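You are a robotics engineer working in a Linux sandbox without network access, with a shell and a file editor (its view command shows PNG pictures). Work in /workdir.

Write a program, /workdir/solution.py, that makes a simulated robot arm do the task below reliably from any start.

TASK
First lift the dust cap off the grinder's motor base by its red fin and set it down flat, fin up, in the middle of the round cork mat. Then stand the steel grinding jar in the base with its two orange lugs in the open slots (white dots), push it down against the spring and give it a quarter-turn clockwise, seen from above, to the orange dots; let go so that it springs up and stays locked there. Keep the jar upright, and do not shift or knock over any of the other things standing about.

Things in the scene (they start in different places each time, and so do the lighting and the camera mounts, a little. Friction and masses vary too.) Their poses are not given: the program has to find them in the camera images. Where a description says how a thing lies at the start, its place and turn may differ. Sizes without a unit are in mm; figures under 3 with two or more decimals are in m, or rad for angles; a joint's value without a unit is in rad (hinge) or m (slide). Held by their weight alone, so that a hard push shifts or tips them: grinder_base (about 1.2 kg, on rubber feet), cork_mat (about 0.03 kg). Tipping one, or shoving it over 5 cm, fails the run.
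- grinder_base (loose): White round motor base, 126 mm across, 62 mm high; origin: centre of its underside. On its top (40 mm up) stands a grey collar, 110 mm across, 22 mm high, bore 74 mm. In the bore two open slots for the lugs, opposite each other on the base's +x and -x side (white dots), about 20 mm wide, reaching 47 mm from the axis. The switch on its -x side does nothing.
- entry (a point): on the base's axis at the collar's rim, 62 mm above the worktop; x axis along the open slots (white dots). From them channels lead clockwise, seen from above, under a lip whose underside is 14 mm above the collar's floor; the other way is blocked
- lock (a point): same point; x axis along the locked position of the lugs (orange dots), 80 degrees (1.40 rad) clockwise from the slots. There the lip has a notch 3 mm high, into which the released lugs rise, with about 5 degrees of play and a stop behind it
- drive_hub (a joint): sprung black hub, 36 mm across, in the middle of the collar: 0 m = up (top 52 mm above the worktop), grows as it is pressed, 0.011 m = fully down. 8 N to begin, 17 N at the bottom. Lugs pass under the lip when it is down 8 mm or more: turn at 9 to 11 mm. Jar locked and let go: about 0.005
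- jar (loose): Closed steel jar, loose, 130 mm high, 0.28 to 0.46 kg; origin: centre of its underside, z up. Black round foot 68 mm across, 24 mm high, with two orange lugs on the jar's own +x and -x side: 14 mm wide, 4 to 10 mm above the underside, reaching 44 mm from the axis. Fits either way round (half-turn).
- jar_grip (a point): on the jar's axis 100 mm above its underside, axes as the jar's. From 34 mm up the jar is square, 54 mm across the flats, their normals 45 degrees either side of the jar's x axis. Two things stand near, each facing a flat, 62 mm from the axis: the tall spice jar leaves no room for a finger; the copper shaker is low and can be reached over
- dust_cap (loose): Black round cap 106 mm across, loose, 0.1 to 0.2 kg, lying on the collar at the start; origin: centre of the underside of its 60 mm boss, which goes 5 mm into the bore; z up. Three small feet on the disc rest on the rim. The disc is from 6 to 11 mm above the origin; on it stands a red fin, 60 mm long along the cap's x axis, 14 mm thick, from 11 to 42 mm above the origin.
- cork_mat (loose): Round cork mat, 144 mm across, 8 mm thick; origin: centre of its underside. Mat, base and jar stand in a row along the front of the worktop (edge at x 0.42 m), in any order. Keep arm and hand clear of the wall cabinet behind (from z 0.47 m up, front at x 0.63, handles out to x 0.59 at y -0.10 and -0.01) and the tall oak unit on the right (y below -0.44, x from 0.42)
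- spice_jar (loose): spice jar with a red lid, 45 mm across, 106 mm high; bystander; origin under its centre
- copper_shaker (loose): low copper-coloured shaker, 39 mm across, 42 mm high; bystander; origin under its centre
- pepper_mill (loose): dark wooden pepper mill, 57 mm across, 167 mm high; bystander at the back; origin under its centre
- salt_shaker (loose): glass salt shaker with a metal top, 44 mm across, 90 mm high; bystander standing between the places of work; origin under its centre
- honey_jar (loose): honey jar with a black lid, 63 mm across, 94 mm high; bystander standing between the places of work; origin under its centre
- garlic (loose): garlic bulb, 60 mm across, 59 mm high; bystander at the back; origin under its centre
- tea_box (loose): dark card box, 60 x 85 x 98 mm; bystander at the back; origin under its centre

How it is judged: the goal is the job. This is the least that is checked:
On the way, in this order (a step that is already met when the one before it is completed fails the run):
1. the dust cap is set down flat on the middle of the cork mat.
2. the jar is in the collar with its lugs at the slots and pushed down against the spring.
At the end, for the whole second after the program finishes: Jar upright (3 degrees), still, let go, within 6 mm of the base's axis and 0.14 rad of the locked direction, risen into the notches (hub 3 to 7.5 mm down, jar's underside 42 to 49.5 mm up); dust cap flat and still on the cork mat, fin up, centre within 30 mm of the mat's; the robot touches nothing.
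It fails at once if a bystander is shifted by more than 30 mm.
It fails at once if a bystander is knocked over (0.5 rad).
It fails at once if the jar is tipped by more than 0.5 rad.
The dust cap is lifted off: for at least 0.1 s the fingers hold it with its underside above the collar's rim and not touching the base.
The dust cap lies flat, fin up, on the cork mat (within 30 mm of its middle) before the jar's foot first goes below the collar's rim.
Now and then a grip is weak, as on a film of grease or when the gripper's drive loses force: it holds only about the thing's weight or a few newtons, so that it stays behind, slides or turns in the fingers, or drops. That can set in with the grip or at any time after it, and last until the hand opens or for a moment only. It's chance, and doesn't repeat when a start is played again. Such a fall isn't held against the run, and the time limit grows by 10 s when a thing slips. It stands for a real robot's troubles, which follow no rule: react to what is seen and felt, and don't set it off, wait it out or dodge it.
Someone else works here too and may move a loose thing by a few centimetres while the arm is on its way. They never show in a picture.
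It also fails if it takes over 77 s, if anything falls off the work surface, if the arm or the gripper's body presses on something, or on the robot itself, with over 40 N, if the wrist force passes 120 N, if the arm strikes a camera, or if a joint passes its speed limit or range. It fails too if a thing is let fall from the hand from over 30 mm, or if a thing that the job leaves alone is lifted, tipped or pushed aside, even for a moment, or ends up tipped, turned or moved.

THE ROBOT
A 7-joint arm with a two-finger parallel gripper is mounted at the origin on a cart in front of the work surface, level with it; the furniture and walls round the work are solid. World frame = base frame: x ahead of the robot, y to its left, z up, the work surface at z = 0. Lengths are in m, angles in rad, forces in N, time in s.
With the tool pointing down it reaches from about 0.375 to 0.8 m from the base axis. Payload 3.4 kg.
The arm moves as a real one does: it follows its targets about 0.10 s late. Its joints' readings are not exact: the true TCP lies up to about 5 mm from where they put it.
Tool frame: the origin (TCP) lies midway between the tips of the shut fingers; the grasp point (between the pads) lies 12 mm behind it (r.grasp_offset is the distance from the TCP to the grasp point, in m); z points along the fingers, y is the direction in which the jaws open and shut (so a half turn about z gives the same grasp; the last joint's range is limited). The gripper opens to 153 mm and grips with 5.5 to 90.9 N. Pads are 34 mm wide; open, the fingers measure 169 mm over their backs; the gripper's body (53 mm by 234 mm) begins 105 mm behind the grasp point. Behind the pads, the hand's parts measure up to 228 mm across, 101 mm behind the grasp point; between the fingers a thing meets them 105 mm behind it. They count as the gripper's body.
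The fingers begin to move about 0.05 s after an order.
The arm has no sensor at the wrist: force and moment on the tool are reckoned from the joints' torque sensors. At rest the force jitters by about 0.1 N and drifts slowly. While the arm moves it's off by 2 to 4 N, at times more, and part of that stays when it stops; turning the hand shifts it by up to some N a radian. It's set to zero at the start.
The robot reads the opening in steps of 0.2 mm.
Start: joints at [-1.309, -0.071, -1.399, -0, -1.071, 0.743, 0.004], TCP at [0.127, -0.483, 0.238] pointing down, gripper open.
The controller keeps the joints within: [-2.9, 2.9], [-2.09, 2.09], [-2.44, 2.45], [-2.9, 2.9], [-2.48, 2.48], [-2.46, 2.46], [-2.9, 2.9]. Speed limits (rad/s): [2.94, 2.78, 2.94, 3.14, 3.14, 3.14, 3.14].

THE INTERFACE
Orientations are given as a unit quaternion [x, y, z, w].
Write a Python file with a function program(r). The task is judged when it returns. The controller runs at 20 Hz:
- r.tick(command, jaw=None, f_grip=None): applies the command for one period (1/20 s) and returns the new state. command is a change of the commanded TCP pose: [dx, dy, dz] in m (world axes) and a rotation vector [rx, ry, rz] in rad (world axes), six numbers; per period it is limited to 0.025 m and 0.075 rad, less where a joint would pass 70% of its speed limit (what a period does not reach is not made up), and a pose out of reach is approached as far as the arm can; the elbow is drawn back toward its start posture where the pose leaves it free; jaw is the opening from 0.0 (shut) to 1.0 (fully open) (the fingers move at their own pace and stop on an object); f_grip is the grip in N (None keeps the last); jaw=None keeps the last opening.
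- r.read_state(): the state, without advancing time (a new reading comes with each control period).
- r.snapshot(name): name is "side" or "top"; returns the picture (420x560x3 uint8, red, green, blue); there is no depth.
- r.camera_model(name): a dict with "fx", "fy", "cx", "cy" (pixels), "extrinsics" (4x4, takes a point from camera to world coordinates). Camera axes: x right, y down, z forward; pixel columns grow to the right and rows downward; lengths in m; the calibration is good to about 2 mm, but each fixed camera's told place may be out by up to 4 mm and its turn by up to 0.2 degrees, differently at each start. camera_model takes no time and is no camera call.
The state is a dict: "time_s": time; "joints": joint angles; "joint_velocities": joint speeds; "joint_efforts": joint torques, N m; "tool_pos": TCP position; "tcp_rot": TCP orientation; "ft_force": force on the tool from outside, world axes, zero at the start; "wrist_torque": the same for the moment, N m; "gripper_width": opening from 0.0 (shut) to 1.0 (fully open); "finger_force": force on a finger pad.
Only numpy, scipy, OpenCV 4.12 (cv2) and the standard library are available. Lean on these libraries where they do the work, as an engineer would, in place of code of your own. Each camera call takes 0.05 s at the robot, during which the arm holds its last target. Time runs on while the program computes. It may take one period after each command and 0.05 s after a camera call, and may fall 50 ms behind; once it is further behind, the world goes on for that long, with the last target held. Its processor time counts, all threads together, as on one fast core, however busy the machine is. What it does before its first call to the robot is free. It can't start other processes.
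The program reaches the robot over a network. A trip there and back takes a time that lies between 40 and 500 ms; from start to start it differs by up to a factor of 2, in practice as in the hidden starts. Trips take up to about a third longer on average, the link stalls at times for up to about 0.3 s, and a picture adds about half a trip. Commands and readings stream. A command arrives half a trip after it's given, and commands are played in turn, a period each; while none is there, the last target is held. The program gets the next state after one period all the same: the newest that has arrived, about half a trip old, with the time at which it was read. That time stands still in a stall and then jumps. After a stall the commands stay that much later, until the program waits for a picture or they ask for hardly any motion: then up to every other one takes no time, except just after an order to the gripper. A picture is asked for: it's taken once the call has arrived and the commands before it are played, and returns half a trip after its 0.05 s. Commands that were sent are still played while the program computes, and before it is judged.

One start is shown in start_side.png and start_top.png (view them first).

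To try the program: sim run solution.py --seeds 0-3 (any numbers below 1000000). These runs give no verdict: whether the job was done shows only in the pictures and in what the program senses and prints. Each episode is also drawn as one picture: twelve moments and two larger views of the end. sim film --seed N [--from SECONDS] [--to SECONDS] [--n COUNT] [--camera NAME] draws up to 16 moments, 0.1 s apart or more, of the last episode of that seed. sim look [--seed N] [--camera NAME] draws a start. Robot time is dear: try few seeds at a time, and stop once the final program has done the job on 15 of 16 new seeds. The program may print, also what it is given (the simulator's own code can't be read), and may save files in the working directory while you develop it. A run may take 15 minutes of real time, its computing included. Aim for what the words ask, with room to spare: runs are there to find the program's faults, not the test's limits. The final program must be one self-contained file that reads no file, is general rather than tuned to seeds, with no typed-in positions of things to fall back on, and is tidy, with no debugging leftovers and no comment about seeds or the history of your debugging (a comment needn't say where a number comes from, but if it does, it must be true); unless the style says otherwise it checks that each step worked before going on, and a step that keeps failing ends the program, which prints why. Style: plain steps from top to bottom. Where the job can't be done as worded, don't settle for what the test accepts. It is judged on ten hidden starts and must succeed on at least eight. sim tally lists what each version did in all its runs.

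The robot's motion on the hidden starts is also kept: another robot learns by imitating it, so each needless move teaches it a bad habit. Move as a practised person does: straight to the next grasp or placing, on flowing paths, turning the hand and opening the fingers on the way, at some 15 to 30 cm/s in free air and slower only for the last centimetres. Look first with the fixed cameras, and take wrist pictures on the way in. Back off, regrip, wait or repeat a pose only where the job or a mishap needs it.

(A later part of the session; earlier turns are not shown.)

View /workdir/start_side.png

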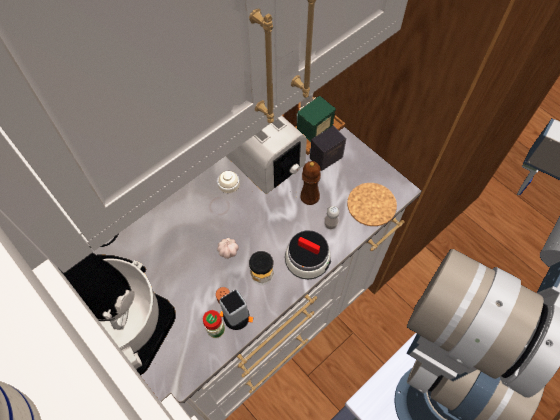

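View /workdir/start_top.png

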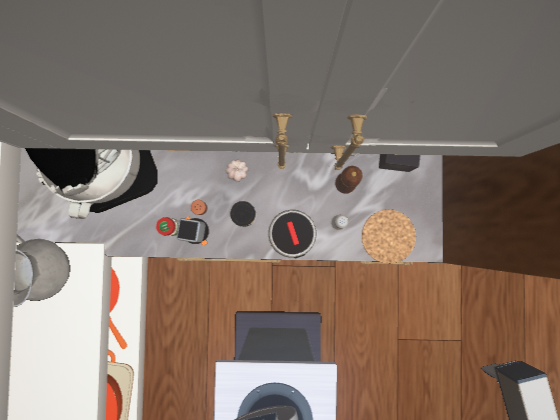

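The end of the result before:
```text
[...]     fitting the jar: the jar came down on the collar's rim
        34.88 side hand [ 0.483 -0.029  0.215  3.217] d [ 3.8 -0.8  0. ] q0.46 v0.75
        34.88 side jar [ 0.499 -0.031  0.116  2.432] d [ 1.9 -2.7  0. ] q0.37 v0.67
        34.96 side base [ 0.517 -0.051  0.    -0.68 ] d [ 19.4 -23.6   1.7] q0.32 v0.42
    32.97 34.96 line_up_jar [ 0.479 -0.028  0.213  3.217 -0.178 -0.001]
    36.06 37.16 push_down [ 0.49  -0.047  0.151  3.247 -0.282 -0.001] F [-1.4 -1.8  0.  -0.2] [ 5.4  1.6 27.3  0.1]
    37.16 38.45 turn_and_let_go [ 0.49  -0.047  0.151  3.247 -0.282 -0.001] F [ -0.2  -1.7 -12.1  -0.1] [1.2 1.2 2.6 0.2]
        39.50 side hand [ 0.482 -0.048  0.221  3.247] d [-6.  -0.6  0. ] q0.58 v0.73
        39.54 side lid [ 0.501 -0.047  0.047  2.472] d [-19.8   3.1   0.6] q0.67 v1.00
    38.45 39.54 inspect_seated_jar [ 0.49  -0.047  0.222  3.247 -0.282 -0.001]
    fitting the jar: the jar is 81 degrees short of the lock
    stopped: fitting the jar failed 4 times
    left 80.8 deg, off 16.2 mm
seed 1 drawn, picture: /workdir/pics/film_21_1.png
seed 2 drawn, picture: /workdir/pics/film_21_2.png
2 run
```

```bash
cd /workdir; cat > tr.py <<'E'
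import pickle,sys,numpy as np
np.set_printoptions(precision=2,suppress=True,linewidth=200)
M,log,pics,fits=pickle.load(open(f'data/r{sys.argv[1]}.pkl','rb'))
for c,s,ph in log:
    if float(sys.argv[2])<=s['time_s']<=float(sys.argv[3]):
        print('%.2f'%s['time_s'],ph[:8],(c[:3]*1e3).round(1),'%.2f'%c[3],'z%.1f'%(s['tool_pos'][2]*1e3+11.5),s['ft_force'].round(1),s['wrist_torque'],'%.1f %.1f'%(s['gripper_width']*153,s['finger_force']))
E
python3 tr.py 1 16.2 19.6; echo; python3 tr.py 2 25.8 28.6; echo; python3 tr.py 2 7.9 9.3
```

```text
16.20 line_up_ [ 509.9 -305.6  204.4] 0.64 z214.3 [ 0.5  2.3 -1.6] [ 0.25  0.1  -0.12] 53.9 69.9
16.24 line_up_ [ 510.3 -305.6  198.2] 0.64 z211.9 [ 1.3  3.4 -1.9] [ 0.24  0.03 -0.18] 53.9 69.9
16.30 line_up_ [ 510.7 -305.6  191. ] 0.64 z206.5 [ 1.7  3.1 -2.4] [ 0.17  0.01 -0.21] 53.9 69.9
16.34 line_up_ [ 511.1 -305.6  183.9] 0.64 z201.1 [ 2.2  0.5 -1.5] [ 0.21  0.02 -0.17] 53.9 69.9
16.38 line_up_ [ 511.3 -305.6  177.6] 0.64 z194.7 [ 1.6  2.2 -3.5] [ 0.13 -0.01 -0.16] 53.9 69.9
16.43 line_up_ [ 511.4 -305.6  172.8] 0.64 z186.6 [ 1.5  3.5 -3.9] [ 0.19  0.03 -0.2 ] 53.9 69.9
16.50 line_up_ [ 511.5 -305.6  169.6] 0.64 z176.4 [ 1.5  2.8 -5. ] [ 0.21  0.03 -0.2 ] 53.9 69.9
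16.55 line_up_ [ 511.5 -305.6  167.9] 0.64 z170.7 [ 1.8  1.6 -4.7] [ 0.23  0.07 -0.21] 53.9 69.9
16.60 line_up_ [ 511.5 -305.6  167.2] 0.64 z167.1 [ 1.   3.7 -4.1] [ 0.34  0.11 -0.2 ] 53.9 69.9
16.65 line_up_ [ 511.5 -305.6  167. ] 0.64 z165.7 [ 0.6  3.6 -4.6] [ 0.28  0.09 -0.15] 53.9 69.9
16.70 line_up_ [ 511.5 -305.6  167. ] 0.64 z165.8 [ 0.2  1.5 -3.1] [ 0.2   0.07 -0.06] 53.9 69.9
16.74 push_dow [ 511.5 -305.6  167. ] 0.64 z166.3 [ 1.2  2.5 -3.4] [ 0.18  0.03 -0.15] 53.9 69.9
16.80 push_dow [ 511.5 -305.6  165.7] 0.64 z167.2 [ 0.7  1.5 -3.1] [ 0.2   0.06 -0.09] 53.9 69.9
16.84 push_dow [ 511.5 -305.6  164.4] 0.64 z167.5 [ 1.2  3.7 -3.1] [ 0.23  0.05 -0.19] 53.9 69.9
16.89 push_dow [ 511.5 -305.6  163.1] 0.64 z167.4 [ 1.6  2.1 -3.9] [ 0.09  0.   -0.16] 53.9 69.9
16.95 push_dow [ 511.5 -305.6  162.8] 0.64 z166.6 [ 0.3  2.6 -4. ] [ 0.12  0.01 -0.09] 53.9 69.9
17.00 push_dow [ 511.5 -305.6  162.7] 0.64 z165.5 [ 0.7  2.2 -4.1] [ 0.13  0.04 -0.1 ] 53.9 69.9
17.04 push_dow [ 511.5 -305.6  161.9] 0.64 z164.6 [ 1.7  2.8 -2.8] [ 0.31  0.08 -0.23] 53.9 69.9
17.10 push_dow [ 511.5 -305.6  160.8] 0.64 z163.7 [ 1.2  3.3 -4.1] [ 0.19  0.07 -0.21] 53.9 69.9
17.15 push_dow [ 511.5 -305.6  159.9] 0.64 z163.0 [ 1.2  4.3 -2.6] [ 0.33  0.08 -0.22] 53.9 69.9
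17.19 push_dow [ 511.5 -305.6  159. ] 0.64 z162.3 [ 2.   4.9 -4.1] [ 0.2  -0.01 -0.28] 53.9 69.9
17.25 push_dow [ 511.5 -305.6  158.3] 0.64 z161.2 [ 1.4  2.8 -3.2] [ 0.24  0.04 -0.18] 53.9 69.9
17.29 push_dow [ 511.5 -305.6  157.6] 0.64 z160.3 [ 1.4  1.3 -3.1] [ 0.19  0.06 -0.14] 53.9 69.9
17.35 push_dow [ 511.5 -305.6  156.5] 0.64 z159.2 [ 3.2  2.2 -5.6] [ 0.04 -0.06 -0.32] 53.9 69.9
17.39 push_dow [ 511.5 -305.6  155.6] 0.64 z158.4 [ 2.3  2.2 -3.9] [ 0.17  0.02 -0.24] 53.9 69.9
17.45 push_dow [ 511.5 -305.6  154.5] 0.64 z157.3 [ 1.7  3.2 -3.6] [ 0.21  0.03 -0.22] 53.9 69.9
17.50 push_dow [ 511.5 -305.6  153.7] 0.64 z156.3 [ 2.3  1.6 -4.3] [ 0.11 -0.01 -0.21] 53.9 69.9
17.52 push_dow [ 511.5 -305.6  152.6] 0.64 z155.9 [ 2.1  1.3 -3.7] [ 0.16  0.02 -0.19] 53.9 69.9
17.60 push_dow [ 511.5 -305.6  151.6] 0.64 z154.2 [ 2.8  3.5 -2.8] [ 0.28  0.03 -0.31] 53.9 69.9
17.65 push_dow [ 511.5 -305.6  151.2] 0.64 z153.2 [ 1.   1.7 -4.1] [ 0.1   0.03 -0.13] 53.9 69.9
17.70 push_dow [ 511.5 -305.6  149.9] 0.64 z152.6 [0.3 3.8 2. ] [ 0.24  0.17 -0.18] 53.9 69.9
17.74 push_dow [ 511.5 -305.6  148.6] 0.64 z152.3 [-0.1  4.8  3.8] [ 0.36  0.43 -0.21] 53.9 69.9
17.80 push_dow [ 511.5 -305.6  147.8] 0.64 z151.7 [-0.8  5.1  7.3] [ 0.72  0.55 -0.19] 53.9 69.9
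17.85 push_dow [ 511.5 -305.6  147.6] 0.64 z150.8 [1.3 4.7 6.4] [ 0.61  0.43 -0.3 ] 53.9 69.9
17.89 push_dow [ 511.5 -305.6  147. ] 0.64 z149.9 [0.9 4.4 6.5] [ 0.55  0.3  -0.25] 53.9 69.9
17.94 push_dow [ 511.5 -305.6  146.1] 0.64 z149.1 [-0.7  3.2  7.1] [ 0.5   0.34 -0.1 ] 53.9 69.9
17.99 push_dow [ 511.5 -305.6  145.2] 0.64 z148.5 [-1.6  3.3  7.5] [ 0.5   0.47 -0.06] 53.9 69.9
18.04 push_dow [ 511.5 -305.6  144.4] 0.64 z147.9 [-1.   3.7  7.7] [ 0.48  0.52 -0.14] 53.9 69.9
18.10 push_dow [ 511.5 -305.6  143.8] 0.64 z147.2 [0.1 2.8 8.6] [ 0.48  0.55 -0.2 ] 53.9 69.9
18.15 push_dow [ 511.5 -305.6  143.2] 0.64 z146.4 [ 0.5  1.9 10.4] [ 0.55  0.59 -0.22] 53.9 69.9
18.20 push_dow [ 511.5 -305.6  142.4] 0.64 z145.8 [ 0.5  1.2 11. ] [ 0.57  0.57 -0.2 ] 53.9 69.9
18.24 push_dow [ 511.5 -305.6  141.7] 0.64 z145.3 [ 0.   1.4 11. ] [ 0.56  0.63 -0.18] 53.9 69.9
18.29 push_dow [ 511.5 -305.6  141.1] 0.64 z144.7 [ 0.4  2.  10.5] [ 0.5   0.62 -0.24] 53.9 69.9
18.33 push_dow [ 511.5 -305.6  140.6] 0.64 z144.1 [-1.5  2.1 12. ] [ 0.65  0.72 -0.1 ] 53.9 69.9
18.40 push_dow [ 511.5 -305.6  139.9] 0.64 z143.3 [-1.3  3.3 12.6] [ 0.69  0.74 -0.14] 53.9 69.9
18.45 push_dow [ 511.5 -305.6  139.4] 0.64 z142.8 [-2.9  2.8 12.5] [ 0.6   0.79 -0.04] 53.9 69.9
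18.50 push_dow [ 511.5 -305.6  138.6] 0.64 z142.3 [-2.5  3.6 12.7] [ 0.62  0.83 -0.08] 53.9 69.9
18.54 push_dow [ 511.5 -305.6  138.1] 0.64 z141.9 [-2.7  4.1 20.8] [ 0.63  0.92 -0.15] 53.9 69.9
18.60 push_dow [ 511.5 -305.6  137.6] 0.64 z141.8 [-3.7  5.2 27.5] [ 1.1   1.41 -0.2 ] 53.9 69.9
18.65 turn_and [ 511.5 -305.6  139.9] 0.64 z141.8 [-3.6  5.3 27.8] [ 1.12  1.43 -0.21] 53.9 69.9
18.70 turn_and [ 511.5 -305.6  139.9] 0.64 z141.8 [-3.8  5.6 25.4] [ 1.16  1.51 -0.2 ] 53.9 69.9
18.74 turn_and [ 511.4 -305.6  139.9] 0.62 z141.9 [-0.9  3.3 15.6] [ 0.85  0.84 -0.17] 53.9 69.9
18.80 turn_and [ 511.  -305.6  140. ] 0.60 z141.9 [ 0.   3.8 12.8] [ 0.66  0.87 -0.27] 53.9 69.9
18.84 turn_and [ 510.4 -305.6  140. ] 0.57 z141.9 [-2.1  1.8 14.6] [ 0.57  1.05 -0.08] 53.9 69.9
18.90 turn_and [ 509.8 -305.6  140. ] 0.54 z141.9 [-1.5  2.5 14.5] [ 0.78  1.06 -0.1 ] 53.9 69.9
18.95 turn_and [ 509.4 -305.7  140. ] 0.52 z141.9 [-0.9  1.3 14.9] [ 0.44  1.11 -0.13] 53.9 69.9
18.99 turn_and [ 509.1 -305.7  140. ] 0.50 z141.9 [-1.3  1.3 16.4] [ 0.42  1.02 -0.09] 53.9 69.9
19.05 turn_and [ 509.  -305.7  139.9] 0.50 z142.0 [ 0.1  2.  13.5] [ 0.16  0.67 -0.14] 53.9 69.9
19.09 turn_and [ 509.  -305.7  139.9] 0.50 z142.0 [ 1.1  1.1 14.3] [ 0.21  0.52 -0.18] 53.9 69.9
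19.15 turn_and [ 509.  -305.7  139.9] 0.50 z142.1 [-0.9  2.1 14. ] [ 0.29  0.54 -0.01] 53.9 69.9
19.19 turn_and [ 509.  -305.7  139.9] 0.50 z142.1 [-0.4  2.4 14.3] [ 0.32  0.62 -0.08] 53.9 69.9
19.25 turn_and [ 509.  -305.7  139.9] 0.50 z142.1 [-0.2  1.8 14.8] [ 0.25  0.69 -0.11] 53.9 69.9
19.29 turn_and [ 509.  -305.7  139.9] 0.50 z142.1 [ 0.5  1.8 14.1] [ 0.19  0.69 -0.15] 53.9 69.9
19.35 turn_and [ 509.  -305.7  139.9] 0.50 z142.1 [ 0.6  1.9 13.9] [ 0.16  0.7  -0.16] 53.9 69.9
19.40 turn_and [ 509.  -305.7  139.9] 0.50 z142.1 [ 0.8  1.6 13.7] [ 0.14  0.71 -0.17] 53.9 69.9
19.44 turn_and [ 509.  -305.7  139.9] 0.50 z142.1 [ 0.6  1.6 13.6] [ 0.15  0.71 -0.16] 53.9 69.9
19.50 turn_and [ 509.  -305.7  139.9] 0.50 z142.1 [ 0.5  1.5 13.9] [ 0.15  0.7  -0.17] 53.9 69.9
19.55 turn_and [ 509.  -305.7  139.9] 0.50 z142.1 [ 0.6  1.5 13.8] [ 0.17  0.7  -0.17] 53.9 69.9
19.60 turn_and [ 509.  -305.7  139.9] 0.50 z142.1 [ 0.6  1.4 13.8] [ 0.15  0.71 -0.16] 53.9 69.9

25.84 push_dow [497.6 -27.8 133.4] 1.65 z138.0 [-2.8  1.1 13.6] [-0.02  0.51  0.02] 53.9 69.8
25.89 push_dow [497.6 -27.8 133.1] 1.65 z137.7 [-2.   0.9 14.4] [ 0.01  0.46 -0.03] 53.9 69.8
25.93 push_dow [497.6 -27.8 132.8] 1.65 z137.6 [-2.4  1.1 19.7] [ 0.03  0.4  -0.05] 53.9 69.8
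25.98 push_dow [497.6 -27.8 132.5] 1.65 z137.6 [-2.4  1.7 18.7] [-0.    0.45 -0.06] 53.9 69.8
26.04 push_dow [497.6 -27.8 132.5] 1.65 z137.6 [-3.   1.3 22.4] [ 0.05  0.46 -0.05] 53.9 69.8
26.09 push_dow [497.6 -27.8 132.5] 1.65 z137.6 [-2.9  1.  21.4] [-0.    0.47 -0.06] 53.9 69.8
26.14 turn_and [497.6 -27.8 135.1] 1.65 z137.6 [-3.7  0.4 23.6] [ 0.12  0.55 -0.02] 53.9 69.8
26.19 turn_and [497.6 -27.8 135.1] 1.64 z137.6 [-3.6  0.  20.1] [ 0.05  0.56 -0.02] 53.9 69.8
26.23 turn_and [497.6 -27.8 135.2] 1.63 z137.8 [-1.4 -0.5 13.4] [-0.22  0.34 -0.08] 53.9 69.7
26.29 turn_and [497.6 -27.8 135.2] 1.62 z138.2 [-3.  -0.1 11. ] [-0.41  0.13  0.08] 53.9 69.7
26.34 turn_and [497.6 -27.8 135.1] 1.60 z138.4 [-2.1  0.2 12.6] [-0.1  -0.13  0.14] 53.9 69.7
26.37 turn_and [497.6 -27.8 135.1] 1.58 z138.5 [-2.1  0.4 12.4] [-0.09 -0.36  0.18] 53.9 69.7
26.37 turn_and [497.6 -27.8 135.1] 1.55 z138.5 [-2.1  0.4 12.4] [-0.09 -0.36  0.18] 53.9 69.7
26.37 turn_and [497.6 -27.8 135.1] 1.51 z138.5 [-2.1  0.4 12.4] [-0.09 -0.36  0.18] 53.9 69.7
26.54 turn_and [497.6 -27.8 135. ] 1.47 z139.1 [-2.  -3.9 11.4] [-0.59 -0.3   0.06] 53.9 69.7
26.59 turn_and [497.6 -27.8 135. ] 1.43 z139.1 [-2.5 -3.8 12.3] [-0.99 -0.31  0.04] 53.9 69.7
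26.62 turn_and [497.6 -27.8 135. ] 1.38 z139.1 [-1.9 -4.5 12.3] [-0.91 -0.32  0.04] 53.9 69.7
26.68 turn_and [497.6 -27.8 135. ] 1.34 z139.0 [-0.4 -1.1 12.8] [-0.28 -0.39  0.06] 53.9 69.7
26.74 turn_and [497.6 -27.8 134.9] 1.28 z139.1 [-0.7 -1.1 11.7] [-0.35 -0.25  0.05] 53.9 69.7
26.78 turn_and [497.6 -27.8 134.9] 1.23 z139.2 [-1.7  0.3 13.6] [-0.48 -0.25  0.1 ] 53.9 69.7
26.83 turn_and [497.6 -27.8 134.9] 1.18 z139.1 [-1.2 -0.3 13.5] [-0.73 -0.46  0.09] 53.9 69.7
26.88 turn_and [497.6 -27.8 134.9] 1.13 z138.9 [ 0.2 -3.2 11.6] [-0.92 -0.4  -0.08] 53.9 69.7
26.94 turn_and [497.6 -27.8 134.9] 1.07 z138.7 [-0.5 -0.4 13. ] [-1.12 -0.25 -0.04] 53.9 69.7
26.98 turn_and [497.6 -27.8 134.8] 1.02 z138.6 [-0.9 -1.9 11.5] [-1.25 -0.11 -0.07] 53.9 69.7
27.04 turn_and [497.6 -27.8 134.8] 0.97 z138.4 [-1.3 -3.6 13.4] [-1.17  0.06 -0.13] 53.9 69.7
27.09 turn_and [497.6 -27.8 134.8] 0.92 z138.3 [-1.6 -3.  12.6] [-1.45  0.25 -0.18] 53.9 69.7
27.14 turn_and [497.6 -27.8 134.8] 0.88 z138.1 [-1.1 -4.1 12.3] [-1.7   0.37 -0.3 ] 53.9 69.7
27.19 turn_and [497.6 -27.8 134.8] 0.83 z138.0 [-1.2 -5.  12.7] [-1.87  0.43 -0.34] 53.9 69.6
27.23 turn_and [497.6 -27.8 134.7] 0.79 z137.9 [-1.4 -6.7 11.9] [-2.11  0.51 -0.38] 53.9 69.6
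27.29 turn_and [497.6 -27.8 134.7] 0.76 z137.8 [-3.4 -5.7 12.7] [-2.41  0.42 -0.22] 53.9 69.6
27.33 turn_and [497.6 -27.8 134.7] 0.73 z137.8 [-2.8 -7.2 12.3] [-2.54  0.51 -0.33] 53.9 69.6
27.38 turn_and [497.6 -27.8 134.7] 0.70 z137.7 [-1.5 -7.1 13.8] [-2.53  0.55 -0.43] 53.9 69.6
27.43 turn_and [497.6 -27.9 134.6] 0.69 z137.7 [-3.  -7.9 13.4] [-2.58  0.6  -0.38] 53.9 69.6
27.49 turn_and [497.6 -28.  134.6] 0.67 z137.6 [-2.2 -5.7 15.7] [-2.75  0.82 -0.39] 53.9 69.6
27.54 turn_and [497.6 -28.1 134.6] 0.66 z137.6 [-3.4 -6.9 16.4] [-2.55  0.92 -0.41] 53.9 69.6
27.58 turn_and [497.6 -28.2 134.6] 0.66 z137.6 [-4.2 -6.3 16. ] [-2.69  0.98 -0.33] 53.9 69.6
27.64 turn_and [497.6 -28.2 134.6] 0.66 z137.6 [-2.7 -5.8 18.2] [-2.59  1.03 -0.4 ] 53.9 69.6
27.69 turn_and [497.6 -28.2 134.6] 0.66 z137.6 [-2.7 -4.1 16.9] [-2.73  1.17 -0.32] 53.9 69.6
27.73 turn_and [497.6 -28.2 134.6] 0.66 z137.6 [-3.6 -4.7 18.4] [-2.61  1.08 -0.31] 53.9 69.6
27.79 turn_and [497.6 -28.2 134.6] 0.66 z137.7 [-3.6 -4.9 17.7] [-2.58  1.18 -0.35] 53.9 69.6
27.84 turn_and [497.6 -28.2 134.6] 0.66 z137.7 [-5.  -6.  17.2] [-2.49  1.15 -0.35] 53.9 69.6
27.89 turn_and [497.6 -28.2 134.6] 0.66 z137.7 [-4.6 -6.4 18.1] [-2.46  1.14 -0.38] 53.9 69.6
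27.94 turn_and [497.6 -28.2 134.6] 0.66 z137.7 [-4.9 -5.9 17.5] [-2.49  1.21 -0.36] 53.9 69.6
27.99 turn_and [497.6 -28.2 134.6] 0.66 z137.7 [-4.5 -5.7 17.6] [-2.5   1.24 -0.38] 53.9 69.6
28.03 turn_and [497.6 -28.2 134.6] 0.66 z137.7 [-4.3 -5.7 17.4] [-2.52  1.26 -0.4 ] 53.9 69.6
28.09 turn_and [497.6 -28.2 134.6] 0.66 z137.7 [-4.3 -5.5 17.1] [-2.53  1.28 -0.41] 53.9 69.6
28.14 turn_and [497.6 -28.2 134.6] 0.66 z137.7 [-3.8 -5.2 17.6] [-2.49  1.18 -0.37] 53.9 69.6
28.18 turn_and [497.6 -28.2 134.6] 0.66 z137.7 [-3.7 -5.3 17.7] [-2.47  1.12 -0.37] 53.9 69.6
28.23 turn_and [497.6 -28.2 134.6] 0.66 z137.7 [-3.6 -5.2 17.7] [-2.43  1.06 -0.35] 53.9 69.6
28.29 turn_and [497.6 -28.2 134.6] 0.66 z137.7 [-3.4 -5.3 17.7] [-2.4   0.98 -0.34] 53.9 69.6
28.34 turn_and [497.6 -28.2 134.6] 0.66 z137.7 [-3.1 -5.2 17.5] [-2.39  0.94 -0.33] 53.9 69.6
28.36 turn_and [497.6 -28.2 134.6] 0.66 z137.7 [-3.1 -5.1 17.4] [-2.34  0.91 -0.32] 53.9 69.6
28.36 turn_and [497.6 -28.2 134.6] 0.66 z137.7 [-3.1 -5.1 17.4] [-2.34  0.91 -0.32] 53.9 69.6
28.49 turn_and [497.6 -28.2 134.6] 0.66 z137.5 [-0.3 -0.8 -0.6] [ 0.28  0.25 -0.  ] 56.3 0.0
28.53 turn_and [497.6 -28.2 134.6] 0.66 z137.1 [ 0.4 -1.5 -0.1] [ 0.38  0.25 -0.09] 62.9 0.0
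28.58 turn_and [497.6 -28.2 134.6] 0.66 z136.7 [ 0.9 -0.6 -0.2] [ 0.35  0.31 -0.09] 72.4 0.0

7.90 place_ca [507.4 211.6  56.5] 1.51 z68.9 [-1.5 -0.7 -2.5] [-0.05 -0.05  0.09] 13.8 40.0
7.93 place_ca [507.4 211.6  52.1] 1.51 z64.1 [-0.6  0.  -0.1] [ 0.12 -0.04  0.04] 13.8 40.0
8.00 place_ca [507.4 211.6  49.2] 1.51 z55.9 [ 0.7  0.4 -2.4] [-0.05  0.04 -0.03] 13.8 40.0
8.04 place_ca [507.4 211.6  47.7] 1.51 z52.1 [ 0.8  3.1 -2.3] [-0.14  0.06 -0.03] 13.8 40.0
8.10 place_ca [507.4 211.6  47.1] 1.51 z48.7 [-0.6 -0.3 -1.2] [ 0.06 -0.01  0.03] 13.8 40.0
8.14 place_ca [507.4 211.6  47. ] 1.51 z47.7 [-1.4  0.7 -1.8] [-0.03 -0.02  0.09] 13.8 40.0
8.19 place_ca [507.4 211.6  45.7] 1.51 z47.4 [-0.3  0.7 -1.7] [-0.07 -0.    0.05] 13.8 40.0
8.23 place_ca [507.4 211.6  44.4] 1.51 z47.5 [-2.1  0.8 -1.3] [-0.06 -0.06  0.16] 13.8 40.0
8.29 place_ca [507.4 211.6  43.1] 1.51 z47.5 [-0.3  1.2 -1.2] [-0.08 -0.    0.05] 13.8 40.0
8.34 place_ca [507.4 211.6  42.8] 1.51 z47.0 [-0.1  0.5 -1.4] [-0.07 -0.02  0.04] 13.8 40.0
8.39 place_ca [507.4 211.6  42.8] 1.51 z46.0 [ 0.5  0.6 -0.6] [ 0.03 -0.02 -0.01] 13.8 40.0
8.45 place_ca [507.4 211.6  42.3] 1.51 z44.7 [ 2.3  0.8 -1.8] [-0.08  0.13 -0.16] 13.8 40.0
8.50 place_ca [507.4 211.6  41.3] 1.51 z43.9 [ 0.6 -0.7 -1.5] [-0.    0.07 -0.05] 13.8 40.0
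8.55 place_ca [507.4 211.6  40. ] 1.51 z43.1 [-1.1 -0.4 -2.1] [-0.08 -0.    0.08] 13.8 40.0
8.59 place_ca [507.4 211.6  39.2] 1.51 z42.4 [ 0.   0.  -2.2] [-0.09  0.02  0.01] 13.8 40.0
8.65 place_ca [507.4 211.6  38.4] 1.51 z41.2 [ 0.5 -0.6 -0.2] [ 0.09  0.   -0.04] 13.8 40.0
8.70 place_ca [507.4 211.6  37.7] 1.51 z40.1 [-1.1  0.6 -1.9] [-0.09 -0.02  0.09] 13.8 40.0
8.74 place_ca [507.4 211.6  36.5] 1.51 z39.4 [-3.2 -0.1 21.4] [-0.39  1.06 -0.02] 13.8 40.0
8.80 place_ca [507.4 211.6  35.4] 1.51 z39.4 [-5.4 -2.4 23.6] [-0.73  1.61 -0.08] 13.8 40.0
8.83 place_ca [507.4 211.6  38.9] 1.51 z39.4 [-6.2 -2.7 29.4] [-0.82  1.76 -0.06] 13.8 40.0
8.89 place_ca [507.4 211.6  38.9] 1.51 z39.4 [-4.2 -1.8 16. ] [-0.68  1.33 -0.09] 13.8 40.0
8.95 place_ca [507.4 211.6  38.9] 1.51 z39.4 [ 1.4  1.  -2. ] [-0.19  0.05 -0.08] 18.7 0.0
8.99 place_ca [507.4 211.6  38.9] 1.51 z39.4 [ 1.1  1.1 -1.5] [-0.16  0.09 -0.08] 26.0 0.0
9.05 place_ca [507.4 211.6  38.9] 1.51 z39.4 [ 1.   0.8 -1.8] [-0.18  0.08 -0.06] 37.6 0.0
```

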